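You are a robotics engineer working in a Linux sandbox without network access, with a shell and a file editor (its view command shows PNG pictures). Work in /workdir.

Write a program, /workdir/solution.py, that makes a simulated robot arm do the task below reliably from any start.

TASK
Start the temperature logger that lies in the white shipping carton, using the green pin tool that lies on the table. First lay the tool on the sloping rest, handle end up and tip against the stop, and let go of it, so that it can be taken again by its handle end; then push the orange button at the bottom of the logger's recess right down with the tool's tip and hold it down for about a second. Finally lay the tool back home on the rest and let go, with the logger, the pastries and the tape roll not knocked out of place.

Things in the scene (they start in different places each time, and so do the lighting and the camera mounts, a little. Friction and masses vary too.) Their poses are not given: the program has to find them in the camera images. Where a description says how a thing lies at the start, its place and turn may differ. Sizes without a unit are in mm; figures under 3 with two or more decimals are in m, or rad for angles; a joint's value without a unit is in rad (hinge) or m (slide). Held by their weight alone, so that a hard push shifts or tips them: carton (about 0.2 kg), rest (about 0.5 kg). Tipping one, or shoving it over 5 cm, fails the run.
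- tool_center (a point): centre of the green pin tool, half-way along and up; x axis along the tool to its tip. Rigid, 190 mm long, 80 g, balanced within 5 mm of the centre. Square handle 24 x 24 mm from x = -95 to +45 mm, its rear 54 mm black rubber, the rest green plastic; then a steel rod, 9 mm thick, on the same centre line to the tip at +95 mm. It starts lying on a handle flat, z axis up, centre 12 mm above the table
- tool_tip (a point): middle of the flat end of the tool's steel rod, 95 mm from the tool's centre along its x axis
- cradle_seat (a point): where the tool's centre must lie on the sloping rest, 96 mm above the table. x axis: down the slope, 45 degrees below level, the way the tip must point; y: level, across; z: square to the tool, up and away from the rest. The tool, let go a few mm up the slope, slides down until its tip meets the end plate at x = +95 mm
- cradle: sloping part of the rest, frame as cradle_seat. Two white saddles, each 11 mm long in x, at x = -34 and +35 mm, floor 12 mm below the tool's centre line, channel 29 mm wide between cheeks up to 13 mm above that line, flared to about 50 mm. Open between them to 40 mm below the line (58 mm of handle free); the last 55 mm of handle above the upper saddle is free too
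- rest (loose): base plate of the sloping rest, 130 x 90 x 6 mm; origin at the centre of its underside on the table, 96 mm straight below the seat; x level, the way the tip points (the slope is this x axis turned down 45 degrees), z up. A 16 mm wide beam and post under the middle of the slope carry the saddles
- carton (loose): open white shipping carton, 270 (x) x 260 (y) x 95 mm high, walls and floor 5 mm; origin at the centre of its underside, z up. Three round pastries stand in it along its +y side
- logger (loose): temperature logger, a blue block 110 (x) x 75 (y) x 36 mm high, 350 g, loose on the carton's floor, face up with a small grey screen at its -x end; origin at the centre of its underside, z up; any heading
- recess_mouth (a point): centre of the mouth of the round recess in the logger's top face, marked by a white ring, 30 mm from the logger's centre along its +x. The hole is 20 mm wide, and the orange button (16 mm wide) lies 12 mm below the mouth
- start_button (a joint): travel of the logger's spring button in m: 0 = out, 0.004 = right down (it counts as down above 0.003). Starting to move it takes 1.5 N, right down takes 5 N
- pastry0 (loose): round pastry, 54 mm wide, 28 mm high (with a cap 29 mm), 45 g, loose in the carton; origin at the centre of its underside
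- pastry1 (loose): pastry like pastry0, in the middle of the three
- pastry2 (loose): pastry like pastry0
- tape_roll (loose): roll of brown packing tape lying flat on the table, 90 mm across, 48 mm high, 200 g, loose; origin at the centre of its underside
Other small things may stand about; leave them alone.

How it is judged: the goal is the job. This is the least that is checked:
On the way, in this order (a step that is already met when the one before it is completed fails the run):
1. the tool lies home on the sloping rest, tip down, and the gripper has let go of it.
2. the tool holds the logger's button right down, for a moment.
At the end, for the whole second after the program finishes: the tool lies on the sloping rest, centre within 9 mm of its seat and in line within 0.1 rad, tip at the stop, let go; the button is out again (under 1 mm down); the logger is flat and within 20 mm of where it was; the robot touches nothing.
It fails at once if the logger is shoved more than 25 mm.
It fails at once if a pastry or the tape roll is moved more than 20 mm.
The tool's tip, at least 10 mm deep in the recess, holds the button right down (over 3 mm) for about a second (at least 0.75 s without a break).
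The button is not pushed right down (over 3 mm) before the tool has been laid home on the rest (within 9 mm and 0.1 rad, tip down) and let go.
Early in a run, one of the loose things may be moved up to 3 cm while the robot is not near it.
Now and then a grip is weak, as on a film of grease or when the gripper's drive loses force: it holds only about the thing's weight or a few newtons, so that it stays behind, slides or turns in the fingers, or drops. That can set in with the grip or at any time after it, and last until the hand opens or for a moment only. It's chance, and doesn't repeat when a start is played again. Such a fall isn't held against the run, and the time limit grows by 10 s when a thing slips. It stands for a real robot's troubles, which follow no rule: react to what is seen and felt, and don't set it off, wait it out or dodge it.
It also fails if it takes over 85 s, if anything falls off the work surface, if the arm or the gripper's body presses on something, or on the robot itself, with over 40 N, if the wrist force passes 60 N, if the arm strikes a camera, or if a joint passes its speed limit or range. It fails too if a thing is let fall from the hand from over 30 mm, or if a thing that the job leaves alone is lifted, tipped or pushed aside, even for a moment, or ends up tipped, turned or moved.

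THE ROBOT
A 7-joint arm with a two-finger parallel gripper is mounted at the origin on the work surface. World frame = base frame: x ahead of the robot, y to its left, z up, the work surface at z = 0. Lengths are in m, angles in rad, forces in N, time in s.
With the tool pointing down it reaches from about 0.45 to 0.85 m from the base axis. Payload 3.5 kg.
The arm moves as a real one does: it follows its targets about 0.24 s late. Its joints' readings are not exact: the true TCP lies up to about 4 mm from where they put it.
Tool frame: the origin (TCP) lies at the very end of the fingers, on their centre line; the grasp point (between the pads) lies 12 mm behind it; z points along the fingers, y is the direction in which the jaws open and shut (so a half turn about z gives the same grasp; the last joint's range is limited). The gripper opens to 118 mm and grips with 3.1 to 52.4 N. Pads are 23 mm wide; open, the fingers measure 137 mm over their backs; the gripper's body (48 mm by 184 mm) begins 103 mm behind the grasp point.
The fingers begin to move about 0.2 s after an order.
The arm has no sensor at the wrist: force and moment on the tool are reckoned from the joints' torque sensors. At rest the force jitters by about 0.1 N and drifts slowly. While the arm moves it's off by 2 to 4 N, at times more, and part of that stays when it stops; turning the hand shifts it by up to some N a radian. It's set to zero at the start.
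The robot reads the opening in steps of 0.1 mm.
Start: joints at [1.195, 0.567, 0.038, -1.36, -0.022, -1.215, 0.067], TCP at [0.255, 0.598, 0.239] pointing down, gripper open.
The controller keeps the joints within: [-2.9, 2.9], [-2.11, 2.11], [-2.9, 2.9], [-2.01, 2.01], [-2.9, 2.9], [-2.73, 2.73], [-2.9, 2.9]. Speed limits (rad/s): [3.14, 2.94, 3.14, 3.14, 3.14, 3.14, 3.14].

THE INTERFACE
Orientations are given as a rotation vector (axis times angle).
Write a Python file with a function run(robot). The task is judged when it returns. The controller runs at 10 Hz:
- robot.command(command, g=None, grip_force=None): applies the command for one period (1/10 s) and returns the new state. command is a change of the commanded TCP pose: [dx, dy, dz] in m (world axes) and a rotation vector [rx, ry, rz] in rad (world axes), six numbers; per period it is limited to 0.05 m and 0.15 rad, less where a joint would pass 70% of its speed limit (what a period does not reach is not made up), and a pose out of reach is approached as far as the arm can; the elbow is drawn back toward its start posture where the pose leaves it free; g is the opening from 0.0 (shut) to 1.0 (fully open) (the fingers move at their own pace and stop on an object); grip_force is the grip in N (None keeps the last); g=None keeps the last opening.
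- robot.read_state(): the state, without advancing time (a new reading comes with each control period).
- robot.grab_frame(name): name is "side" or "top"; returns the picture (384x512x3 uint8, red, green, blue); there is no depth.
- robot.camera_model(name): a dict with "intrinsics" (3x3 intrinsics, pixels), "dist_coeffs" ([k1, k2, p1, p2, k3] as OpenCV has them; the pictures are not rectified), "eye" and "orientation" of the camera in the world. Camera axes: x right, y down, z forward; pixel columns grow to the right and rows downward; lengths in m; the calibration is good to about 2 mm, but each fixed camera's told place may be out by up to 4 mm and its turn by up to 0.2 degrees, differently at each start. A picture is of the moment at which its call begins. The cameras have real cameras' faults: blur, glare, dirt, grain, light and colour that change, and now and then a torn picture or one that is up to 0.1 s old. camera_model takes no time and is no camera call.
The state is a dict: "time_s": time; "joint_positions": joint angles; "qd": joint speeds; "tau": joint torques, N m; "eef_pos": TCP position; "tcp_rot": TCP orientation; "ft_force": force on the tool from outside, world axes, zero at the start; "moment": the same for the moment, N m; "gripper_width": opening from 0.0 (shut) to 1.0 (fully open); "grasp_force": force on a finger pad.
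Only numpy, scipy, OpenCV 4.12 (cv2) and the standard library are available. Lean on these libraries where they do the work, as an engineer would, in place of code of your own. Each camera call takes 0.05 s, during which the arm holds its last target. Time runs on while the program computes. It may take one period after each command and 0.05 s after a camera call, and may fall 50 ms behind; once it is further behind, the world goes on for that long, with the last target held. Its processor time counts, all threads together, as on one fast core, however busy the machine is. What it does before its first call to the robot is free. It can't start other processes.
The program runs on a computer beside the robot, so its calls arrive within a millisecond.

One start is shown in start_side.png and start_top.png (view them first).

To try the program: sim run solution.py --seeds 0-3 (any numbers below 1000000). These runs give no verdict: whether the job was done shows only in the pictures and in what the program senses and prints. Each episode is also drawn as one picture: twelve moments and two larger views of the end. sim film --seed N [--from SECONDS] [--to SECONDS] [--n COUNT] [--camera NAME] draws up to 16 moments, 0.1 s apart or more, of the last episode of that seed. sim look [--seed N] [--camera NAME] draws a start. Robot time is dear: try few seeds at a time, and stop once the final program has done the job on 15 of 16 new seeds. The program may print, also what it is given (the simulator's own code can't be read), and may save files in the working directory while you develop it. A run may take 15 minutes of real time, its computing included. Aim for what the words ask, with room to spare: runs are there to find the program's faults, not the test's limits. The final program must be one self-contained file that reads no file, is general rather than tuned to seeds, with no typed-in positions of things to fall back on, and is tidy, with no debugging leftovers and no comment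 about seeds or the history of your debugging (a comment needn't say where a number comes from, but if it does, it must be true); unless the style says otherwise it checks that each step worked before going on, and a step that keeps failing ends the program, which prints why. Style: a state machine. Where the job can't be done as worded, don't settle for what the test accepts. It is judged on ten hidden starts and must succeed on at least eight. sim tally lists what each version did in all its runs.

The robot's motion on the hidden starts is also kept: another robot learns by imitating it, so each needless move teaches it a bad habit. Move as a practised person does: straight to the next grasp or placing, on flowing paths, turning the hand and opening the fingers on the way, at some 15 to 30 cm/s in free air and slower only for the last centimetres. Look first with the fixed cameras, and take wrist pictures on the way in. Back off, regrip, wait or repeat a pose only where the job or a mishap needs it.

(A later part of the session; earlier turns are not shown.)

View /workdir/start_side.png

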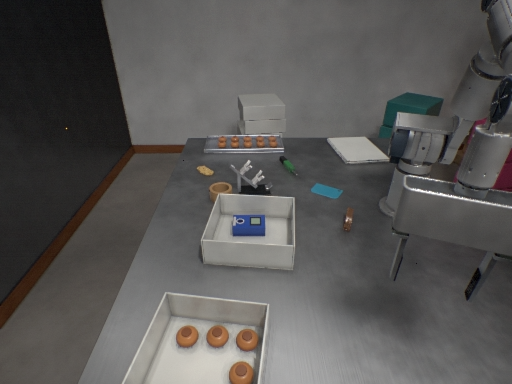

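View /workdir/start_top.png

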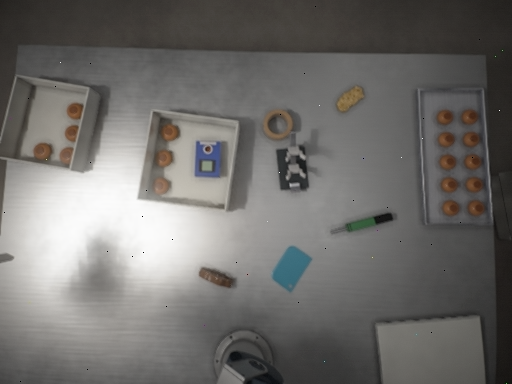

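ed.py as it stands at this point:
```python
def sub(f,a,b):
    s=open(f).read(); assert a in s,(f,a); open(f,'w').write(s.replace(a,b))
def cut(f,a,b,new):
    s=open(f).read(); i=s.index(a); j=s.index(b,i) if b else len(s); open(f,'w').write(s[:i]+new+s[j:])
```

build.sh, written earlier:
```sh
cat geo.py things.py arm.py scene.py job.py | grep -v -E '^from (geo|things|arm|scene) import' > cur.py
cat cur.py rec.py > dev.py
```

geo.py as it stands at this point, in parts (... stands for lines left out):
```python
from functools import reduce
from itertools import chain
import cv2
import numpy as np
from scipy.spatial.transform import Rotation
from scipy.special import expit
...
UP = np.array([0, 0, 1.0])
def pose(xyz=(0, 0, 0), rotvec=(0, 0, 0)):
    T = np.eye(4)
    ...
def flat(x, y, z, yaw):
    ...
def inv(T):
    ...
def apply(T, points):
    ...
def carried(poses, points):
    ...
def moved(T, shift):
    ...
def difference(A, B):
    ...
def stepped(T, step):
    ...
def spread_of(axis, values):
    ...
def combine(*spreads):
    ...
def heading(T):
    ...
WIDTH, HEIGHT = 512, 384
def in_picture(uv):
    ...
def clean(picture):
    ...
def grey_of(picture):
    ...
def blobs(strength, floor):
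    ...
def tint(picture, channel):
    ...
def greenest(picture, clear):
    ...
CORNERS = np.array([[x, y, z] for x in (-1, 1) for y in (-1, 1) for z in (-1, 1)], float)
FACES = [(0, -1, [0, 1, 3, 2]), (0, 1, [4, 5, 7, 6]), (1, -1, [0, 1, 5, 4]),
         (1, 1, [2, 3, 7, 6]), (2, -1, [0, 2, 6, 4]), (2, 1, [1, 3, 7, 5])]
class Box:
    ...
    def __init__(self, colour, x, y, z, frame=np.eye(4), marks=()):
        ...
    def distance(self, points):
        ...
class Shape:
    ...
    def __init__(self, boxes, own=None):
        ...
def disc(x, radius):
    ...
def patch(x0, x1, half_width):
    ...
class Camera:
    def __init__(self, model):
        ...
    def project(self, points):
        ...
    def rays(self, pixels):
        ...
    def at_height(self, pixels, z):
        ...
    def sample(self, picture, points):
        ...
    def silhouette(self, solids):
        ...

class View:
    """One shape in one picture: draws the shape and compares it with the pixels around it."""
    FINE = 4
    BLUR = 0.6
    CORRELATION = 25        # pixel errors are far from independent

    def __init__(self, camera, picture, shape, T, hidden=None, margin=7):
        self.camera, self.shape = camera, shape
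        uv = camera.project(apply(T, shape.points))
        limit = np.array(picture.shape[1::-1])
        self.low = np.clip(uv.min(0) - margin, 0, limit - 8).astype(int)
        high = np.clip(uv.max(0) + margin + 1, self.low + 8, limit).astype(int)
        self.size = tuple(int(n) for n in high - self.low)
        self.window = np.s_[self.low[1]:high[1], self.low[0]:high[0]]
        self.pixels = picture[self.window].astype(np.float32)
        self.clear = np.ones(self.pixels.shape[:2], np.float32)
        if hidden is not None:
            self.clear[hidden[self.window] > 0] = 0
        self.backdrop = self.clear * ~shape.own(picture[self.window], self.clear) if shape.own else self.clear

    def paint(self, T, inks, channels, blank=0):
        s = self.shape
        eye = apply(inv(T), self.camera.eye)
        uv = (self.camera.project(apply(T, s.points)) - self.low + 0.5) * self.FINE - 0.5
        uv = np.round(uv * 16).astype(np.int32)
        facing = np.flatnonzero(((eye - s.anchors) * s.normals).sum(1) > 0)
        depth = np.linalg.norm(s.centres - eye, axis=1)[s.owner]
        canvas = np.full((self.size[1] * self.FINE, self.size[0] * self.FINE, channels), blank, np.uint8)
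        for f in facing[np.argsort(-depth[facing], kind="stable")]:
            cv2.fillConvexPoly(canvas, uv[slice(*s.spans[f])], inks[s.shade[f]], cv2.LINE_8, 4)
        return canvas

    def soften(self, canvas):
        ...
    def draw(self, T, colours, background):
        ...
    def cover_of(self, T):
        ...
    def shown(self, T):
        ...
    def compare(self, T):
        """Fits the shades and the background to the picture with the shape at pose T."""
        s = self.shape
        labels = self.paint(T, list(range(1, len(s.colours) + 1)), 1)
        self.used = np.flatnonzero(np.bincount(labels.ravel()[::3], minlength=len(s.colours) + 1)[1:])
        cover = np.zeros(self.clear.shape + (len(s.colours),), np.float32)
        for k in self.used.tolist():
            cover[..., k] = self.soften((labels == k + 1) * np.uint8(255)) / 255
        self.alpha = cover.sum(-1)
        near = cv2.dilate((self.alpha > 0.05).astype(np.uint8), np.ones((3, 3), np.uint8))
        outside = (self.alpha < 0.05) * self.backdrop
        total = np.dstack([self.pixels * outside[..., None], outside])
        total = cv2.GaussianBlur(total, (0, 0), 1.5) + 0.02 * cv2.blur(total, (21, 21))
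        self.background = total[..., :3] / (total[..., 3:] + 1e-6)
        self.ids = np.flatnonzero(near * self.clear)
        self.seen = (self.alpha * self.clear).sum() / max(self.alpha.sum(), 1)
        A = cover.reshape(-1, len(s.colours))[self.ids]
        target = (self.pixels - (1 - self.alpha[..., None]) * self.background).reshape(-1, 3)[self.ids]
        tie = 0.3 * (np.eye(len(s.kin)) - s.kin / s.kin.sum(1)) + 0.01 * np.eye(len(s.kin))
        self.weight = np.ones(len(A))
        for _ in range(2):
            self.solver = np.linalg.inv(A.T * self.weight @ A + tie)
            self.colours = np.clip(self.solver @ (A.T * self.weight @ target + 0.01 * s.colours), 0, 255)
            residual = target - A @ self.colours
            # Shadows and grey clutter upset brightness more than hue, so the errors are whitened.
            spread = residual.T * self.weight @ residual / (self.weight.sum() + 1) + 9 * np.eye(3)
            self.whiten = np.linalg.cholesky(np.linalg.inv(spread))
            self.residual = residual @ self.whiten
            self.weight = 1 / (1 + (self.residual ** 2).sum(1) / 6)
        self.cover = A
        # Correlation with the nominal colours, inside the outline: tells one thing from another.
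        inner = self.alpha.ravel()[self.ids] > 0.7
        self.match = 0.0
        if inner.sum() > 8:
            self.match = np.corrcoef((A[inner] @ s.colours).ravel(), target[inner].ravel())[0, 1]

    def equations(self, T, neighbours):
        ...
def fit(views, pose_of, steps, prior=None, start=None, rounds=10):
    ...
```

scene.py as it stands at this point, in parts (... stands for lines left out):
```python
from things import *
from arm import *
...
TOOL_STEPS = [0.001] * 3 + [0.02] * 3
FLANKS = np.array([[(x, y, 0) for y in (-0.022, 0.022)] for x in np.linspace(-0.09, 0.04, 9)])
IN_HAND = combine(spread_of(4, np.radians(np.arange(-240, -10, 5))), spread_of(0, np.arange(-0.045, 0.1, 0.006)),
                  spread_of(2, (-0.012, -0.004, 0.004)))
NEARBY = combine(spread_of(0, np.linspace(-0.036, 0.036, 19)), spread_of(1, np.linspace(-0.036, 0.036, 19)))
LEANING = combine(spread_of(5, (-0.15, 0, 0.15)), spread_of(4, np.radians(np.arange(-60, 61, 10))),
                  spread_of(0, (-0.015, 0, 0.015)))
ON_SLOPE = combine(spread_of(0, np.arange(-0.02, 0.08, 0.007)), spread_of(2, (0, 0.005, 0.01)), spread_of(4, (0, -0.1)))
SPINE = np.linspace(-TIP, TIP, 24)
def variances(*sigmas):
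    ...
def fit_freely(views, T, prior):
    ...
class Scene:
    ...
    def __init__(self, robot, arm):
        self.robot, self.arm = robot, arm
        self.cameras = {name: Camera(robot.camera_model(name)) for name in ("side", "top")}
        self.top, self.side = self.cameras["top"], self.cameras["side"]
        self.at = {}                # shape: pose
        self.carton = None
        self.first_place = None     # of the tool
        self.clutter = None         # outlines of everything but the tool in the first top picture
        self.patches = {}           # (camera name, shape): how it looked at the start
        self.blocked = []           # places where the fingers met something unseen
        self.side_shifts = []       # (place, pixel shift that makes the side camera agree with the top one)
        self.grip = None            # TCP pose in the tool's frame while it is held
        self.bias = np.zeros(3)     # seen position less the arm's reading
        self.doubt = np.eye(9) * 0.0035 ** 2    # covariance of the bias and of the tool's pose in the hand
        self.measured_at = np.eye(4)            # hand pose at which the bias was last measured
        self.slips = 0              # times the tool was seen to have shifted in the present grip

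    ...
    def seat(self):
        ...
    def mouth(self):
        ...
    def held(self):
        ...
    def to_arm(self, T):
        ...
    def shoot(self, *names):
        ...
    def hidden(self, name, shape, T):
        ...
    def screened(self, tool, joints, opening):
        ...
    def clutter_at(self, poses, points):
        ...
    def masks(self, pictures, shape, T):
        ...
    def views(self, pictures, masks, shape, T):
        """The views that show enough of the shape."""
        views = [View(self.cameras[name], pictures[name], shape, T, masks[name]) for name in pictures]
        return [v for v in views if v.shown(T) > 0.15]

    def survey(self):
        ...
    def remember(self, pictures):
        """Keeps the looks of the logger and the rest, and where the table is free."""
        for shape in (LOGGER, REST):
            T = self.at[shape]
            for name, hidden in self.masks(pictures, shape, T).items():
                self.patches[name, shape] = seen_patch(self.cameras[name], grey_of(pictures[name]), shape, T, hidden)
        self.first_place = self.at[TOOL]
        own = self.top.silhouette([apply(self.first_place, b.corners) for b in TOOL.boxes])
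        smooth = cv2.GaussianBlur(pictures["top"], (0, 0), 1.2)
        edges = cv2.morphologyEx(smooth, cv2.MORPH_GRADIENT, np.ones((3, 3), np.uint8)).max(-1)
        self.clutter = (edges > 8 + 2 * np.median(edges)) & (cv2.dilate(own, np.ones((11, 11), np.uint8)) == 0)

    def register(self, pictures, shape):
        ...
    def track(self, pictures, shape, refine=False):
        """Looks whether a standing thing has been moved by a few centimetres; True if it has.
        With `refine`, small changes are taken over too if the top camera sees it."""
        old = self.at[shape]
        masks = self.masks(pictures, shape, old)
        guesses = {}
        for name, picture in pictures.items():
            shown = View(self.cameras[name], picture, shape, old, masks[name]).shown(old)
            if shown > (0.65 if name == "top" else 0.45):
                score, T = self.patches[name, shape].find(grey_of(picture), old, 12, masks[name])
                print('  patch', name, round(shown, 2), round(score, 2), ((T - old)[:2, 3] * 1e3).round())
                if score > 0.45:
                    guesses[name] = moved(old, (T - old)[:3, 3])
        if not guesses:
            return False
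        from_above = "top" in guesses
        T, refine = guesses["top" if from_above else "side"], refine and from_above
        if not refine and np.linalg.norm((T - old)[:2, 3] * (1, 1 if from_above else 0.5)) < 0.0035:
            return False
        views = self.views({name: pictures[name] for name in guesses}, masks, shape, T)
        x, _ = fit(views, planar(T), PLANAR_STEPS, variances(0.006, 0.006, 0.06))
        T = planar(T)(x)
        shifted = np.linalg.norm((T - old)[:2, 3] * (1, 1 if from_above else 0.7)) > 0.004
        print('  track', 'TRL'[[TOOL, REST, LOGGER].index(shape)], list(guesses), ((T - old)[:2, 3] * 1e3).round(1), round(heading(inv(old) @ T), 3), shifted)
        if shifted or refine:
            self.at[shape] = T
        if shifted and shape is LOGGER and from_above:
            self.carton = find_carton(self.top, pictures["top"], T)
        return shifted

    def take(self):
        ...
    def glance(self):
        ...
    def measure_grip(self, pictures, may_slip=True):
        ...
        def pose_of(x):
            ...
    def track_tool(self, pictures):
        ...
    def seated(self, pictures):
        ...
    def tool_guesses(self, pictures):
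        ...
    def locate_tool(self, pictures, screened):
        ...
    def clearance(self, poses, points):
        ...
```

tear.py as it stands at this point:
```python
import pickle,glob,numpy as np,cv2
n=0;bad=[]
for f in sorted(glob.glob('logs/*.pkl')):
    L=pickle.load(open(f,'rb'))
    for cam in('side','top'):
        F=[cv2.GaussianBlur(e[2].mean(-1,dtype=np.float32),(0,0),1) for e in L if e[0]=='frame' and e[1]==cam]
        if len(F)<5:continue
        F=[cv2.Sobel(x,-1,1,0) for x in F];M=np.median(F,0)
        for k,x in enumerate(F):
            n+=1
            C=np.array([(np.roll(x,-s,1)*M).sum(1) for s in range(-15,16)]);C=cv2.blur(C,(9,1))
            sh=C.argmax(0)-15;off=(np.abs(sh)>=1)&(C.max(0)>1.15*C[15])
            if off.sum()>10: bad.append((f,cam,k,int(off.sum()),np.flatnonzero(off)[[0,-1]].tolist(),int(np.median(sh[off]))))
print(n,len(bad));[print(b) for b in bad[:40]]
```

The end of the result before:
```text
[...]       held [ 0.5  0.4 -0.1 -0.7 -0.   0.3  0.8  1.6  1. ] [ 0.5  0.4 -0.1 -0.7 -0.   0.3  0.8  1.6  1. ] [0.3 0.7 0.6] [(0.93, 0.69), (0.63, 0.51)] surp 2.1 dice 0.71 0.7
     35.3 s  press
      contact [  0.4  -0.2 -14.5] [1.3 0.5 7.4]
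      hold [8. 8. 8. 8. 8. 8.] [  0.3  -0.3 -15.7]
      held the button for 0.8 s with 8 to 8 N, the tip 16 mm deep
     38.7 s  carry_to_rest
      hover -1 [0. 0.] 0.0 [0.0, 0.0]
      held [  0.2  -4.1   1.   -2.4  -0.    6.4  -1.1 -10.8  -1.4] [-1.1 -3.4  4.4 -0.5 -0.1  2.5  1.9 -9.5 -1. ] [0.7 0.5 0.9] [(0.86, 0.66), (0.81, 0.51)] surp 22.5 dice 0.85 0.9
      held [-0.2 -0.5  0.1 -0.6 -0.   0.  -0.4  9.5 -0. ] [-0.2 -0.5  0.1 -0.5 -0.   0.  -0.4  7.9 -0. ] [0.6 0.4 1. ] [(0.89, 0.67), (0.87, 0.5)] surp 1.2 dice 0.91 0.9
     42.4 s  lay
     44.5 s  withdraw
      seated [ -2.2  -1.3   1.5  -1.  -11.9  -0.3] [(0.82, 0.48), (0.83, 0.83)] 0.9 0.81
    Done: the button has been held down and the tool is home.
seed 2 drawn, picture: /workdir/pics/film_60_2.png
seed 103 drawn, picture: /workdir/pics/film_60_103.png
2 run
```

```bash
cd /workdir; export OPENBLAS_NUM_THREADS=1; python replay.py 11867 a.png | grep -c . ; cat show.py; python show.py 11867 13.4 22 | cut -c1-170 | awk 'NR%2==0';  python show.py 11867 35 40 | cut -c1-170
```

View /workdir/a.png

View /workdir/pics/film_60_2.png

```text
119
import sys,pickle,cv2,numpy as np
L=pickle.load(open('logs/%s.pkl'%sys.argv[1],'rb'))
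np.set_printoptions(precision=3,suppress=True,linewidth=200)
if len(sys.argv)>2:
    a,b=map(float,sys.argv[2:4]);st=int(sys.argv[4]) if len(sys.argv)>4 else 1
    for e in [e for e in L if e[0]=='cmd'][::st]:
        s=e[3]
        if a<=s['time_s']<=b: print('%.2f'%s['time_s'],(s['eef_pos']*1e3).round(1),'q',s['joint_positions'][[2,3,5,6]].round(2),'F',s['ft_force'].round(1),'w%.1f'%(s['gripper_width']*118),'g%.1f'%s['grasp_force'],'v%.0f'%(np.linalg.norm(e[1][:3])*1e4))
else:
    ims=[];t=0
    for e in L:
        if e[0] in('cmd','state'):t=e[-1]['time_s']
        if e[0]=='frame' and t>.5:
            im=e[2][20:280,120:420] if e[1]=='top' else e[2][110:284,170:370]
            im=cv2.resize(im,(500,434),interpolation=cv2.INTER_CUBIC);cv2.putText(im,'%.1f'%t,(5,20),0,.7,(255,255,0),2);ims.append(im)
    while len(ims)%4:ims.append(ims[0]*0)
    cv2.imwrite('a.png',np.vstack([np.hstack(ims[i:i+4]) for i in range(0,len(ims),4)])[...,::-1])
13.75 [607.5 -57.3  96.8] q [ 0.13 -1.71 -0.78 -0.71] F [-1.7 -2.7 -1.6] w88.0 g0.0 v33
13.95 [610.7 -56.5  99.7] q [ 0.11 -1.66 -0.84 -0.64] F [-2.6 -1.9 -1.3] w88.0 g0.0 v71
14.15 [620.  -53.7 105.4] q [ 0.07 -1.54 -0.98 -0.5 ] F [-0.7 -2.6 -0.7] w88.0 g0.0 v73
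14.35 [631.2 -50.8 112.8] q [ 0.04 -1.38 -1.17 -0.36] F [-2.7 -3.6 -1.4] w88.0 g0.0 v74
14.55 [642.8 -49.5 121.4] q [ 0.04 -1.19 -1.39 -0.24] F [-2.3 -0.8 -0.7] w88.0 g0.0 v72
14.75 [653.5 -51.2 129.7] q [ 0.05 -0.99 -1.61 -0.15] F [-1.7 -1.  -1.7] w88.0 g0.0 v28
14.95 [659.4 -49.1 133.3] q [ 0.07 -0.86 -1.75 -0.11] F [-1.1 -1.6 -1.3] w88.0 g0.0 v0
15.25 [660.7 -47.6 138.4] q [ 0.08 -0.81 -1.81 -0.09] F [-1.3 -2.1 -1.1] w73.6 g0.0 v0
15.45 [660.7 -46.4 138.7] q [ 0.09 -0.81 -1.81 -0.09] F [-0.9 -1.7  0.2] w28.4 g0.5 v0
15.65 [660.6 -45.4 138.7] q [ 0.09 -0.81 -1.82 -0.08] F [-2.3 -2.   0.4] w23.8 g38.0 v50
15.85 [659.7 -45.7 142.9] q [ 0.1  -0.8  -1.83 -0.08] F [-1.3 -0.4 -2.4] w23.8 g38.0 v248
16.10 [660.9 -47.  188. ] q [ 0.11 -0.75 -1.91 -0.08] F [-0.9 -0.9 -2.3] w23.8 g38.0 v284
16.30 [660.3 -46.2 224.8] q [ 0.12 -0.7  -1.98 -0.07] F [-0.8 -0.6 -1.7] w23.8 g38.0 v69
16.55 [655.1 -38.2 249.3] q [ 0.11 -0.74 -1.95  0.02] F [ 0.1 -2.6 -0.2] w23.8 g38.0 v176
16.75 [645.5 -21.3 257.4] q [ 0.06 -0.85 -1.86  0.15] F [-1.5 -4.3 -1.5] w23.8 g38.0 v129
17.00 [629.9   4.4 268.4] q [ 0.   -1.   -1.73  0.34] F [-1.5 -2.5 -2.7] w23.8 g38.0 v210
17.20 [615.7  27.2 274.1] q [-0.05 -1.11 -1.62  0.5 ] F [-2.1 -2.3 -1.8] w23.8 g38.0 v151
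17.45 [596.5  58.3 282.5] q [-0.1  -1.23 -1.51  0.72] F [-1.2 -0.9 -1.7] w23.8 g38.0 v241
17.65 [579.9  87.4 286.2] q [-0.15 -1.32 -1.42  0.92] F [-1.9 -1.  -0.6] w23.8 g38.0 v170
17.90 [559.1 123.6 291.6] q [-0.2  -1.4  -1.34  1.19] F [-2.7 -1.6 -0.8] w23.8 g38.0 v267
18.10 [542.8 154.1 293.8] q [-0.24 -1.45 -1.29  1.43] F [-3.  -1.4 -2.3] w23.8 g38.0 v153
18.35 [525.4 189.6 294.3] q [-0.28 -1.48 -1.27  1.69] F [-3.1 -0.2 -0.2] w23.8 g38.0 v153
18.55 [519.8 202.2 283.2] q [-0.29 -1.52 -1.23  1.79] F [-4.2  0.6 -1.3] w23.8 g38.0 v163
18.75 [518.9 202.9 255.8] q [-0.29 -1.56 -1.17  1.84] F [-4.3  1.1 -0.9] w23.8 g38.0 v56
18.95 [517.6 202.4 235.1] q [-0.28 -1.59 -1.12  1.85] F [-3.9  0.3 -0.9] w23.8 g38.0 v0
19.15 [516.1 205.7 228.9] q [-0.27 -1.6  -1.11  1.86] F [-3.7  0.7 -0.7] w23.8 g38.0 v0
19.92 [516.5 203.8 225.8] q [-0.26 -1.61 -1.1   1.87] F [-3.8  0.8 -0.9] w23.8 g38.0 v14
20.12 [516.3 204.8 224.3] q [-0.25 -1.61 -1.1   1.87] F [-4.3 -0.4 -1.1] w23.8 g38.0 v49
20.32 [515.5 207.8 220.6] q [-0.25 -1.62 -1.09  1.88] F [-4.  -0.7 -0.3] w23.8 g38.0 v23
20.52 [514.6 210.5 215.2] q [-0.24 -1.63 -1.08  1.89] F [-3.9 -1.3 -0.9] w23.8 g38.0 v19
20.72 [513.8 212.5 210. ] q [-0.23 -1.63 -1.07  1.9 ] F [-3.4 -0.6 -0.7] w23.8 g38.0 v20
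20.92 [513.8 212.2 205.8] q [-0.23 -1.64 -1.06  1.9 ] F [-3.5  0.5  0.4] w23.8 g38.0 v20
21.12 [513.9 211.9 201.7] q [-0.22 -1.65 -1.05  1.91] F [-3.3  1.  -0.1] w23.8 g38.0 v19
21.32 [514.9 211.1 200.3] q [-0.22 -1.65 -1.05  1.91] F [-6.4  1.1 18.7] w23.8 g38.1 v72
21.52 [515.4 211.1 200.2] q [-0.21 -1.65 -1.05  1.91] F [-6.8  1.  20.2] w23.8 g38.1 v86
21.72 [511.7 210.1 206.7] q [-0.21 -1.64 -1.07  1.91] F [-5.  -0.3 -2.9] w23.8 g38.0 v95
21.92 [514.5 211.4 230. ] q [-0.2  -1.61 -1.12  1.91] F [-2.9 -1.2 -1.5] w23.8 g38.0 v0
35.52 [513.9 209.5 238.3] q [-0.14 -1.62 -1.13  1.93] F [-4.2 -1.3 -3.2] w23.8 g38.0 v14
35.62 [513.9 209.5 238.3] q [-0.14 -1.62 -1.13  1.93] F [-4.1 -1.2 -3.3] w23.8 g38.0 v37
35.72 [513.9 209.3 238.3] q [-0.14 -1.62 -1.13  1.93] F [-4.3 -1.2 -3.3] w23.8 g38.0 v50
35.82 [516.  209.9 237.8] q [-0.14 -1.62 -1.13  1.93] F [-3.   0.4  0.2] w23.8 g38.0 v50
35.92 [515.8 209.  233.6] q [-0.14 -1.63 -1.12  1.93] F [-3.  -0.6 -0.9] w23.8 g38.0 v50
36.02 [514.9 208.1 227.1] q [-0.14 -1.64 -1.1   1.93] F [-3.9  1.2  0.1] w23.8 g38.0 v50
36.12 [514.5 207.2 220.8] q [-0.14 -1.65 -1.09  1.93] F [-4.5  0.7  0.1] w23.8 g38.0 v43
36.22 [514.3 206.5 215.4] q [-0.14 -1.65 -1.08  1.93] F [-3.6 -0.6 -0.8] w23.8 g38.0 v22
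36.32 [514.2 205.9 211.3] q [-0.14 -1.66 -1.07  1.93] F [-3.5  0.6 -0.3] w23.8 g38.0 v13
36.42 [514.1 205.6 208.5] q [-0.14 -1.66 -1.06  1.93] F [-5.9 -0.3  0.1] w23.8 g38.0 v19
36.52 [514.3 204.9 206.5] q [-0.14 -1.67 -1.06  1.93] F [-4.2 -0.3  0.2] w23.8 g38.0 v20
36.62 [514.5 204.1 204.7] q [-0.14 -1.67 -1.06  1.93] F [-4.2 -1.4 -0.7] w23.8 g38.0 v20
36.72 [514.5 203.8 202.6] q [-0.14 -1.67 -1.05  1.93] F [-2.5 -0.3  0.8] w23.8 g38.0 v20
36.82 [514.5 203.7 200.6] q [-0.14 -1.67 -1.05  1.93] F [-2.8 -0.2  0.1] w23.8 g38.0 v20
36.92 [514.6 203.5 198.6] q [-0.14 -1.68 -1.04  1.93] F [-3.  -0.3 -0. ] w23.8 g38.0 v20
37.02 [514.6 203.4 196.6] q [-0.14 -1.68 -1.04  1.93] F [-3.2 -0.3  1. ] w23.8 g38.0 v18
37.12 [514.5 203.4 194.6] q [-0.14 -1.68 -1.03  1.94] F [-2.9  1.5  0.3] w23.8 g38.0 v10
37.22 [514.5 203.3 193. ] q [-0.14 -1.68 -1.03  1.94] F [-3.2  1.  -0.3] w23.8 g38.0 v7
37.32 [514.6 203.3 191.8] q [-0.14 -1.68 -1.03  1.94] F [-3.3  1.2  0.6] w23.8 g38.0 v10
37.42 [514.6 203.2 190.8] q [-0.14 -1.69 -1.02  1.94] F [-3.6  1.7  0.6] w23.8 g38.0 v10
37.52 [514.6 203.2 189.8] q [-0.14 -1.69 -1.02  1.94] F [-3.5  0.6  0.6] w23.8 g38.0 v10
37.62 [514.6 203.2 188.8] q [-0.14 -1.69 -1.02  1.94] F [-3.  0.  3.] w23.8 g38.0 v10
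37.72 [514.7 203.1 188. ] q [-0.14 -1.69 -1.02  1.94] F [-2.8 -0.2  3.2] w23.8 g38.0 v10
37.82 [514.7 203.1 187. ] q [-0.14 -1.69 -1.02  1.94] F [-2.8 -0.5  4.3] w23.8 g38.0 v10
37.92 [514.7 203.  186.1] q [-0.14 -1.69 -1.01  1.94] F [-3.6 -0.3  5.3] w23.8 g38.0 v26
38.18 [514.7 203.  185.9] q [-0.14 -1.69 -1.01  1.94] F [-3.5 -0.6  5. ] w23.8 g38.0 v4
38.28 [514.7 203.  185.9] q [-0.14 -1.69 -1.01  1.94] F [-3.5 -0.6  5.1] w23.8 g38.0 v4
38.38 [514.7 203.  185.9] q [-0.14 -1.69 -1.01  1.94] F [-3.6 -0.5  5.1] w23.8 g38.0 v4
38.48 [514.7 203.  185.9] q [-0.14 -1.69 -1.01  1.94] F [-3.5 -0.5  5. ] w23.8 g38.0 v4
38.58 [514.7 203.  185.9] q [-0.14 -1.69 -1.01  1.94] F [-3.5 -0.5  5.2] w23.8 g38.0 v4
38.68 [514.7 203.  185.9] q [-0.14 -1.69 -1.01  1.94] F [-3.6 -0.5  5.1] w23.8 g38.0 v4
38.78 [514.7 203.  185.9] q [-0.14 -1.69 -1.01  1.94] F [-3.5 -0.5  5.1] w23.8 g38.0 v40
38.88 [514.6 203.3 185.9] q [-0.14 -1.69 -1.01  1.94] F [-3.6 -0.7  5.2] w23.8 g38.0 v126
38.98 [513.3 202.5 187.5] q [-0.14 -1.69 -1.02  1.94] F [-1.1  1.9  0.6] w23.8 g38.0 v221
39.08 [512.  200.9 199.4] q [-0.14 -1.68 -1.05  1.93] F [-4.  -0.4 -3.8] w23.8 g38.0 v274
39.18 [513.2 200.9 219.4] q [-0.14 -1.65 -1.1   1.92] F [-3.2 -0.3 -2.5] w23.8 g38.0 v258
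39.28 [514.  200.5 243. ] q [-0.14 -1.62 -1.15  1.91] F [-4.3 -1.6 -3.9] w23.8 g38.0 v183
39.38 [514.7 200.2 265.7] q [-0.14 -1.59 -1.2   1.89] F [-3.3 -1.3 -1. ] w23.8 g38.0 v115
39.48 [516.2 197.4 283.3] q [-0.14 -1.56 -1.24  1.86] F [-4.8  0.3 -2. ] w23.8 g38.0 v139
39.58 [518.8 190.9 293.9] q [-0.13 -1.54 -1.27  1.81] F [-4.9 -0.2 -2. ] w23.8 g38.0 v185
39.68 [523.4 179.9 299.3] q [-0.12 -1.52 -1.29  1.73] F [-4.   1.5 -1.3] w23.8 g38.0 v203
39.78 [529.9 165.2 303.9] q [-0.1  -1.49 -1.31  1.63] F [-4.   0.6 -0.4] w23.8 g38.0 v200
39.88 [537.8 148.4 306.4] q [-0.08 -1.47 -1.34  1.52] F [-4.3 -0.7 -1.8] w23.8 g38.0 v196
39.98 [546.1 131.2 306.3] q [-0.07 -1.44 -1.37  1.4 ] F [-4.  -1.2 -0.1] w23.8 g38.0 v191
```

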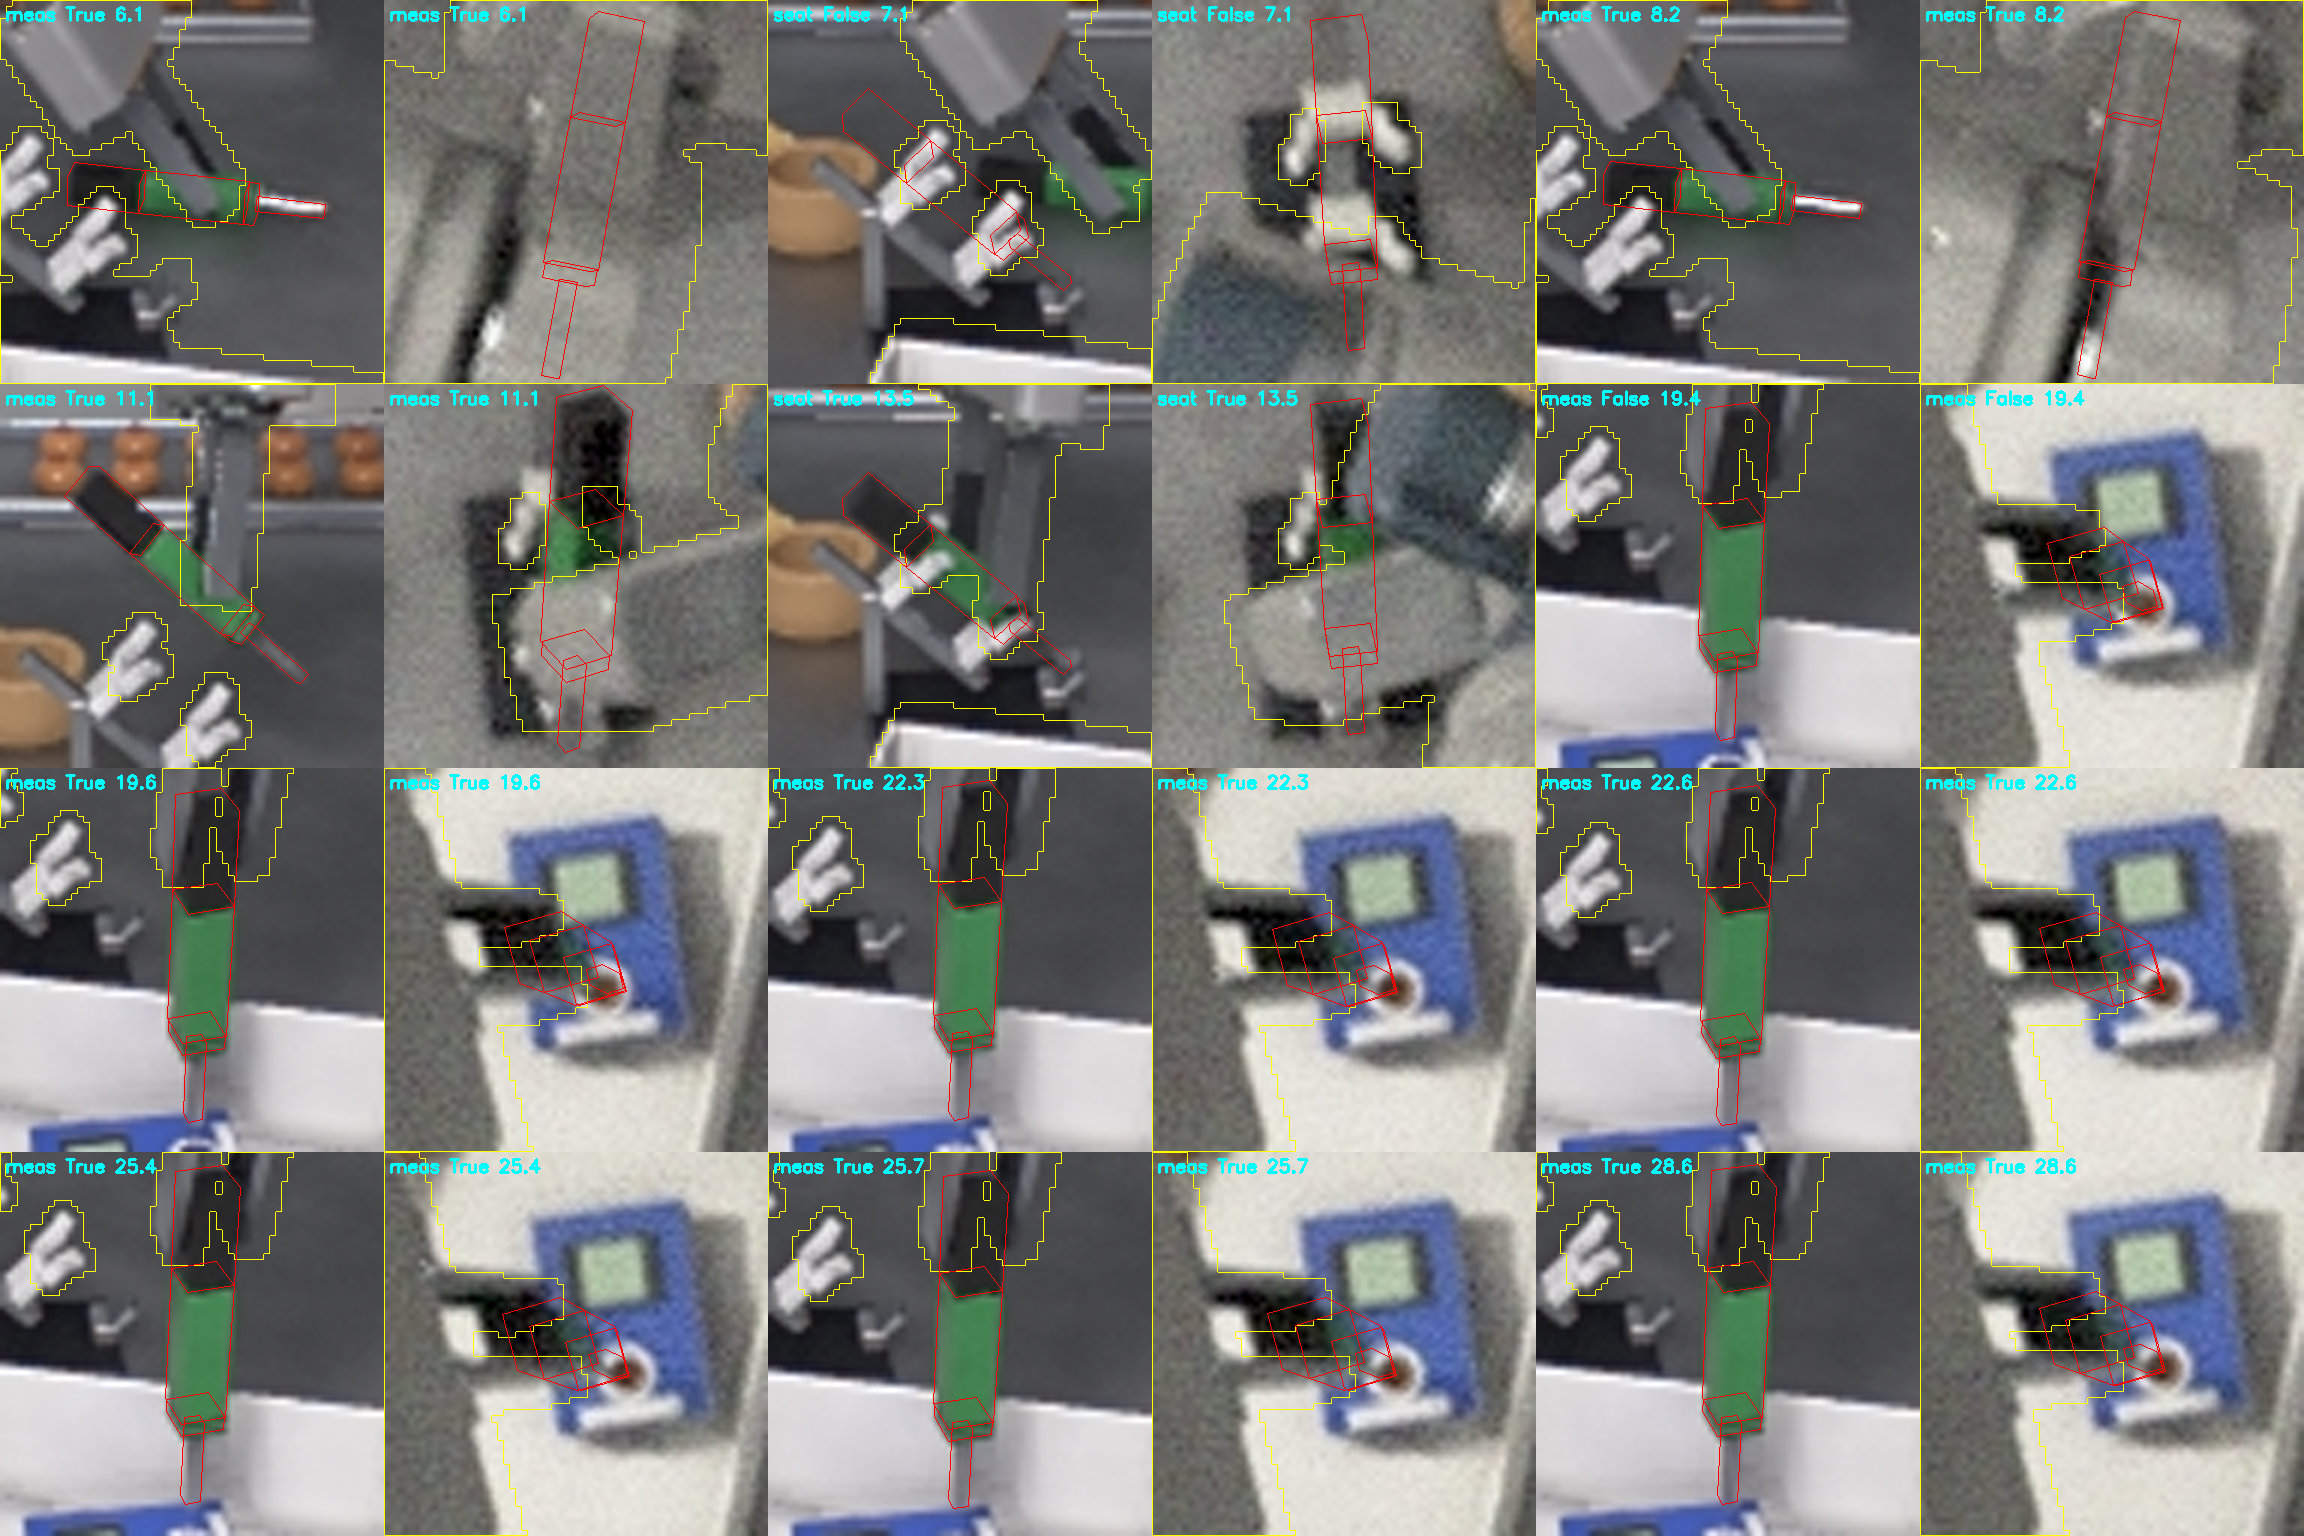

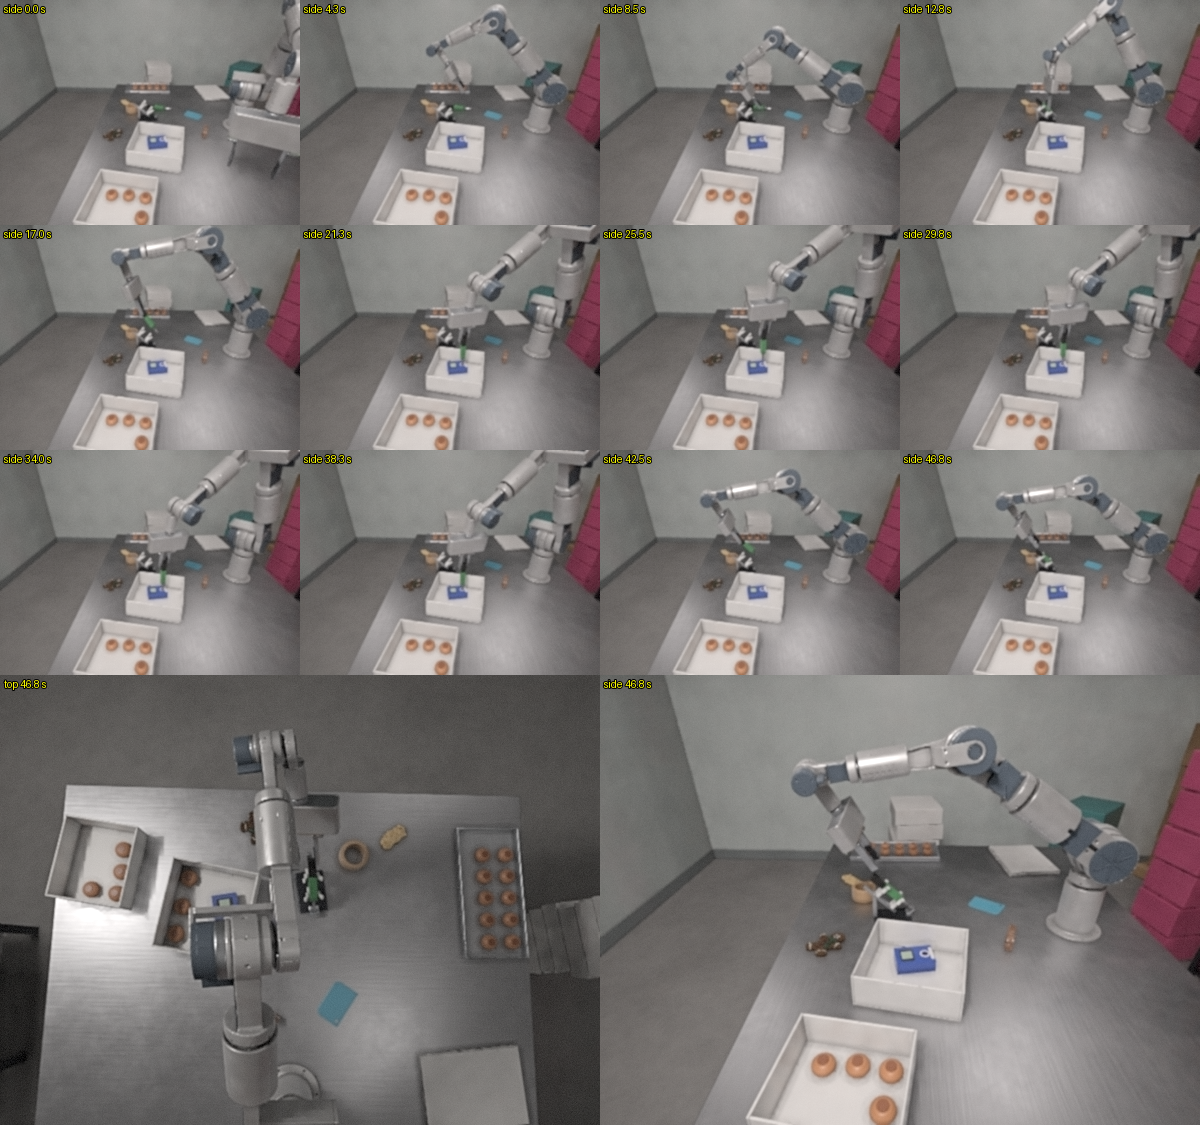

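```bash
cd /workdir; cat har.py; echo ------; cat mc.py; sed -n '/^def fit(/,$p' geo.py
```

```text
from cur import *
import pickle
np.set_printoptions(precision=3,suppress=True,linewidth=200)
def scene_at(i,t):
    L=pickle.load(open('logs/%s.pkl'%i,'rb'));fr=[];st=None
    for e in L:
        if e[0] in('cmd','state'):st=e[-1]
        if e[0]=='frame':fr.append((e[1],e[2],st))
    first=iter(fr)
    class Rb:
        def camera_model(s,n):return [e[2] for e in L if e[0]=='model' and e[1]==n][0]
        def grab_frame(s,n):return next(first)[1]
        def read_state(s):return L[0][1]
    r=Rb();a=Arm(r);sc=Scene(r,a);sc.survey()
    def at(t):
        P={}
        for n in('side','top'):
            f=min((f for f in fr if f[0]==n),key=lambda f:abs(f[2]['time_s']-t))
            if abs(f[2]['time_s']-t)<.35:P[n]=clean(f[1]);a.state=f[2]
        return P
    sc.when=at;sc.times=[(f[0][0],round(f[2]['time_s'],1)) for f in fr]
    return sc,at(t)
------
from hov import *
import cur
rng=np.random.default_rng(0);sc=mk(0);sc.carton=flat(.55,.3,0,0);sc.at[LOGGER]=flat(.55,.3,0,0)
P=print;out=[];cur.print=lambda *a:out.append(a)
print(np.array([[*R[k][0][:2,3],np.degrees(heading(R[k][0]))%360,*R[k][1][:2,3],np.linalg.norm(R[k][0][:2,3]-R[k][1][:2,3])] for k in range(20)]).T*[[100],[100],[1],[100],[100],[100]])
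res=[]
while len(res)<250:
    r=flat(rng.uniform(.38,.68),rng.uniform(-.22,0),0,np.radians(rng.uniform(165,195)));t=flat(rng.uniform(.37,.64),rng.uniform(-.44,-.21),.012,np.radians(rng.uniform(95,210)))
    sc.at[REST],sc.at[TOOL]=r,t
    if np.linalg.norm(r[:2,3]-t[:2,3])<.15 or not .42<np.hypot(*r[:2,3]) or np.hypot(*t[:2,3])>.74:continue
    plan_pick(sc,q0,(WIDE,MEDIUM));res.append((*r[:2,3]*100,*t[:2,3]*100,np.degrees(heading(t))%360,*out[-1][2:5]))
res=np.array(res);print((res[:,6]>3).mean(),(res[:,7]>3).mean(),(res[:,7]>7).mean());print(res[(res[:,6]>3)|(res[:,7]>3)])
def fit(views, pose_of, steps, prior=None, start=None, rounds=10):
    """Gauss-Newton fit of x so that the shape at pose_of(x) matches the views. The guess is `start`
    (or zero) with covariance `prior`. Returns x and its covariance."""
    steps = np.array(steps, float)
    stiffness = np.diag(1e-3 / steps ** 2) if prior is None else np.linalg.inv(prior)
    start = np.zeros(len(steps)) if start is None else start
    x, last = start.copy(), np.zeros(len(steps))
    for k in range(rounds):
        probe = steps * (-1) ** k
        H, g = stiffness.copy(), stiffness @ (start - x)
        for view in views:
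            h, b = view.equations(pose_of(x), [pose_of(x + d) for d in np.diag(probe)])
            H += h / np.outer(probe, probe)
            g += b / probe
        change = np.linalg.solve(H, g)
        # The shades are refitted at every round and hold the shape back, so a steady course is sped up.
        steady = change @ H @ last / np.sqrt((change @ H @ change) * (last @ H @ last) + 1e-12)
        size = np.abs(change / steps).max()
        x += change * (2.2 if steady > 0.6 else 1) / max(1, size / 3)
        last = change
        if size < 0.08:
            break
    return x, np.linalg.inv(H)
```

```bash
cd /workdir; export OPENBLAS_NUM_THREADS=1; python - <<'E'
from ed import *
sub('geo.py',"""    def __init__(self, camera, picture, shape, T, hidden=None, margin=7):""","""    def __init__(self, camera, picture, shape, T, hidden=None, margin=7, empty=None):
        \"\"\"`empty` is an earlier picture without the shape in it. It is used for as long as it still fits.\"\"\"""")
sub('geo.py',"""if shape.own else self.clear

""","""if shape.own else self.clear
        self.pattern = np.ones_like(self.pixels)
        if empty is not None:
            outside = (cv2.dilate(self.cover_of(T), np.ones((3, 3), np.uint8)) < 0.05) * self.backdrop
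            self.pattern = min((self.pattern, empty[self.window] + np.float32(20)), key=lambda pattern: (
                np.abs(self.behind(outside, pattern) - self.pixels).sum(-1) * outside).sum())

    def behind(self, outside, pattern):
        \"\"\"The background: the pattern, in the light that it has in the pixels outside the shape.\"\"\"
        total = np.dstack([(self.pixels + 20) / pattern * outside[..., None], outside])
        total = cv2.GaussianBlur(total, (0, 0), 1.5) + 0.02 * cv2.blur(total, (21, 21))
        return pattern * total[..., :3] / (total[..., 3:] + 1e-6) - 20

""")
cut('geo.py',"        outside = (self.alpha < 0.05) * self.backdrop\n","        self.ids = ","        self.background = self.behind((self.alpha < 0.05) * self.backdrop, self.pattern)\n")
sub('scene.py',"""        self.blocked = [] ""","""        self.empty = {}             # camera name: picture of the scene without the tool
        self.blocked = [] """)
sub('scene.py',"""        views = [View(self.cameras[name], pictures[name], shape, T, masks[name]) for name in pictures]
""","""        empty = self.empty if shape is TOOL else {}
        views = [View(self.cameras[name], pictures[name], shape, T, masks[name], empty=empty.get(name))
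                 for name in pictures]
""")
sub('scene.py','''"""Keeps the looks of the logger and the rest, and where the table is free."""''','''"""Keeps the looks of the logger, the rest and the whole scene, and where the table is free."""''')
sub('scene.py',"""        own = self.top.silhouette([apply(self.first_place, b.corners) for b in TOOL.boxes])
""","""        own = {}
        for name, picture in pictures.items():
            outline = self.cameras[name].silhouette([apply(self.first_place, b.corners) for b in TOOL.boxes])
            own[name] = cv2.dilate(outline, np.ones((11, 11) if name == "top" else (5, 5), np.uint8))
            self.empty[name] = cv2.inpaint(picture, own[name], 2, cv2.INPAINT_TELEA)
""")
sub('scene.py',"(cv2.dilate(own, np.ones((11, 11), np.uint8)) == 0)",'(own["top"] == 0)')
sub('scene.py',"""        if shifted and shape is LOGGER and from_above:
            self.carton = find_carton(self.top, pictures["top"], T)
""","""        if shifted and shape is LOGGER and from_above:
            self.carton = find_carton(self.top, pictures["top"], T)
            window = View(self.top, pictures["top"], shape, T, margin=25).window
            np.copyto(self.empty["top"][window], pictures["top"][window], where=masks["top"][window][..., None] == 0)
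""")
E
sh build.sh; cat > ev.py <<'E'
import pickle,glob,cur,sys,time
from cur import *
np.set_printoptions(suppress=True,linewidth=200,precision=1)
out=[];cur.print=lambda *a,**k:out.append(a)
def go(f,plate,hook=None):
    L=pickle.load(open(f,'rb'));F=[e for e in L if e[0]=='frame'];it=iter(F)
    class Rb:
        def camera_model(s,n):return [e[2] for e in L if e[0]=='model' and e[1]==n][0]
        def grab_frame(s,n):return next(it)[2]
        def read_state(s):return L[0][1]
    r=Rb();a=Arm(r);sc=Scene(r,a);sc.survey()
    if not plate: sc.empty={'top':sc.empty['top']*0+100}
    P={};n=0;res=[];g=1;hist=[];aimed=False;deep=None
    for e in L:
        if e[0]=='frame':
            n+=1
            if n>4:P[e[1]]=clean(e[2])
        elif e[0]=='state' and P:
            a.state=e[1];still=len(hist)>2 and np.linalg.norm(hist[-1]-hist[-2])<.003
            if sc.grip is None:
                sc.track(P,REST,refine=g==0);sc.track(P,LOGGER,refine=g==0)
                if sc.at[TOOL][2,3]<.02 and g>0: sc.track_tool(P)
            elif len(P)==2 and still and a.hand[2,3]>.09:
                t=sc.held;near=np.linalg.norm((apply(t,TIP)-sc.mouth)[:2])<.03
                if not(near and apply(t,TIP)[2]<sc.mouth[2]+.005):
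                    ok=sc.measure_grip(P) or sc.measure_grip(P);o=[x for x in out if x[0]=='  held'][-1]
                    if hook:hook(sc,P)
                    res.append('%s%.0f top%s s%.0f'%('A' if near else 'L',a.state['time_s'],o[4][-1][0],o[6]));aimed=near
            P={}
        elif e[0]=='cmd':
            a.state=e[3];hist.append(np.array(e[3]['eef_pos']));g=g if e[2] is None else e[2]
            if g>0 and sc.grip is not None:
                sc.grip=None
                if a.hand[2,3]>.06:sc.at[TOOL]=sc.seat
            if g==0 and sc.grip is None and .02<a.width<.026: sc.take()
            if aimed and sc.grip is not None:
                d=apply(sc.held,TIP)-sc.mouth
                if deep is None or d[2]<deep[2]:deep=d
                if d[2]>deep[2]+.012: res.append('** %s'%(deep*1e3));deep=None;aimed=False
    return res
if __name__=='__main__':
  for f in ['logs/%s.pkl'%i for i in sys.argv[1:]] or sorted(glob.glob('logs/*.pkl')):
    for p in(0,1):print(f[5:-4],p,' | '.join(go(f,p))[:330])
E
python ev.py
```

```text
11139 0 L10 top0.42 s2 | L24 top0.31 s0 | A32 top0.79 s8 | A32 top0.81 s1 | ** [  1.1  -1.7 -15.6] | L39 top0.87 s5
11139 1 L10 top0.56 s0 | L24 top0.32 s0 | A32 top0.76 s4 | A32 top0.79 s2 | ** [  0.8  -3.9 -15.6] | L39 top0.88 s6
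11867 0 L11 top0.61 s3 | A19 top0.43 s0 | A20 top0.45 s1 | ** [ 1.8 -1.1 -6.2] | A22 top0.5 s1 | A23 top0.51 s0 | ** [ 1.3 -1.5 -6.7] | A25 top0.56 s0 | A26 top0.57 s1 | ** [ 1.3  2.6 -4.3] | A29 top0.54 s5 | A29 top0.59 s8 | ** [ 1.8  2.3 -3.6] | A32 top0.63 s8 | A32 top0.63 s1 | ** [ 1.1  4.7 -1.6] | A35 top0.65 s2 | A35 top0.65 s2 | 
11867 1 L11 top0.6 s4 | A19 top0.59 s8 | A20 top0.66 s4 | ** [ 1.5 10.  -0.4] | A22 top0.68 s1 | A23 top0.65 s1 | ** [ 1.4  9.2 -0.1] | A25 top0.66 s-1 | A26 top0.68 s-1 | ** [ 1.1  9.6 -0.3] | A29 top0.67 s1 | A29 top0.69 s-1 | ** [ 1.2  9.  -0.2] | A32 top0.69 s0 | A32 top0.69 s-2 | ** [ 0.6  8.  -0.1] | A35 top0.68 s1 | A35 top0.67 s
15106 0 L10 top0.83 s12 | L11 top0.84 s2 | A19 top0.77 s1 | ** [  0.5  -1.4 -15.4] | L25 top0.89 s2
15106 1 L10 top0.84 s8 | L11 top0.84 s3 | A19 top0.77 s0 | ** [  0.3  -0.  -14.8] | L25 top0.9 s1
17206 0 L11 top0.89 s5 | A18 top0.7 s8 | ** [  1.7   0.8 -15.4] | L24 top0.91 s4
17206 1 L11 top0.89 s6 | A18 top0.67 s12 | ** [  1.1   1.  -15.4] | L24 top0.92 s2
19204 0 L24 top0.67 s0 | A32 top0.83 s1 | ** [ 1.4 -3.7 -0. ] | A34 top0.76 s2 | A34 top0.76 s1 | ** [  0.9  -1.5 -14.7] | L41 top0.81 s7
19204 1 L24 top0.67 s0 | A32 top0.8 s0 | ** [ 1.1 -9.4 -0.4] | A34 top0.75 s1 | A34 top0.75 s1 | ** [  0.4  -4.8 -15. ] | L41 top0.8 s2
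21565 0 L9 top0.64 s10 | A16 top0.62 s3 | ** [  1.4  -0.3 -16.4] | L23 top0.88 s4
21565 1 L9 top0.6 s6 | A16 top0.64 s2 | ** [  0.7  -1.2 -16. ] | L23 top0.88 s3
24692 0 L9 top0.13 s502 | L21 top0.57 s0 | A28 top0.75 s4 | ** [  2.    0.2 -16.3] | L35 top0.88 s4
24692 1 L9 top0.14 s586 | L21 top0.63 s0 | A28 top0.77 s13 | ** [  2.    1.6 -16. ] | L35 top0.88 s2
28489 0 L9 top0.78 s1 | L10 top0.72 s2 | L12 top0.68 s13 | L12 top0.74 s5 | A19 top0.59 s0 | ** [  1.2   0.4 -14. ] | L26 top0.83 s12
28489 1 L9 top0.79 s0 | L10 top0.74 s4 | L12 top0.77 s2 | L12 top0.76 s2 | A19 top0.61 s6 | ** [  0.7  -0.5 -14.8] | L26 top0.83 s0
30495 0 L9 top0.47 s9
30495 1 L9 top0.41 s7
4254 0 L10 top0.71 s2 | A19 top0.49 s7 | ** [  1.   -1.2 -15.8] | L26 top0.77 s4
4254 1 L10 top0.71 s3 | A19 top0.59 s5 | ** [  0.7   1.1 -14.9] | L26 top0.79 s4
44492 0 L9 top0.63 s3 | A17 top0.29 s2 | ** [  1.6  -0.1 -12.3] | L23 top0.78 s10
44492 1 L9 top0.66 s5 | A17 top0.15 s4 | ** [  1.6   0.7 -11.9] | L23 top0.8 s8
47886 0 L10 top0.75 s0
47886 1 L10 top0.75 s1
5731 0 L10 top0.78 s4 | A17 top0.7 s1 | ** [  2.1  -0.5 -14.9] | L24 top0.83 s1
5731 1 L10 top0.79 s3 | A17 top0.7 s3 | ** [  2.    0.3 -14.4] | L24 top0.83 s2
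65431 0 L9 top0.84 s1 | L13 top0.92 s2 | A16 top0.37 s7 | ** [  2.1  -0.6 -17.6] | L23 top0.9 s7
65431 1 L9 top0.86 s2 | L13 top0.91 s2 | A16 top0.53 s4 | ** [  1.1   3.8 -15.5] | L23 top0.9 s5
67933 0 L9 top0.61 s2 | A17 top0.26 s0
67933 1 L9 top0.64 s2 | A17 top0.15 s3
71273 0 L9 top0.76 s2 | A17 top0.66 s0 | ** [  1.7  -1.8 -12.6] | L23 top0.9 s4
71273 1 L9 top0.76 s2 | A17 top0.62 s0 | ** [  2.   -2.9 -13.1] | L23 top0.9 s11
84764 0 L9 top0.87 s8 | A16 top0.73 s0 | ** [ 2.6 -4.5 -1.3] | A18 top0.72 s3 | A18 top0.74 s1 | ** [  1.3  -2.3 -15.9] | L25 top0.91 s12
84764 1 L9 top0.87 s11 | A16 top0.73 s0 | ** [ 2.6 -4.6 -1.5] | A18 top0.72 s4 | A18 top0.73 s1 | ** [  1.5  -3.4 -16.1] | L25 top0.91 s0
85244 0 L9 top0.77 s9 | A19 top0.81 s4 | ** [  1.2  -3.3 -14.6] | L25 top0.92 s12
85244 1 L9 top0.75 s10 | A19 top0.83 s9 | ** [  0.8  -0.5 -13. ] | L25 top0.93 s0
88097 0 L9 top0.84 s4 | L12 top0.91 s2 | A16 top0.69 s2 | ** [  0.2  -4.6 -15.2] | L22 top0.89 s3
88097 1 L9 top0.84 s5 | L12 top0.9 s1 | A16 top0.75 s2 | ** [  0.2  -2.2 -14.9] | L22 top0.89 s3
95719 0 L10 top0.73 s3 | L33 top0.75 s1 | A40 top0.36 s2 | ** [  2.4  -2.5 -15.9] | L47 top0.86 s6
95719 1 L10 top0.76 s3 | L33 top0.75 s1 | A40 top0.43 s4 | ** [  1.7  -1.5 -15.9] | L47 top0.85 s4
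96346 0 L10 top0.72 s7 | L10 top0.78 s4 | A17 top0.58 s2 | ** [  1.5  -0.3 -14. ] | L46 top0.77 s0
96346 1 L10 top0.72 s7 | L10 top0.78 s4 | A17 top0.61 s1 | ** [  1.5  -0.2 -13.9] | L46 top0.77 s0
```

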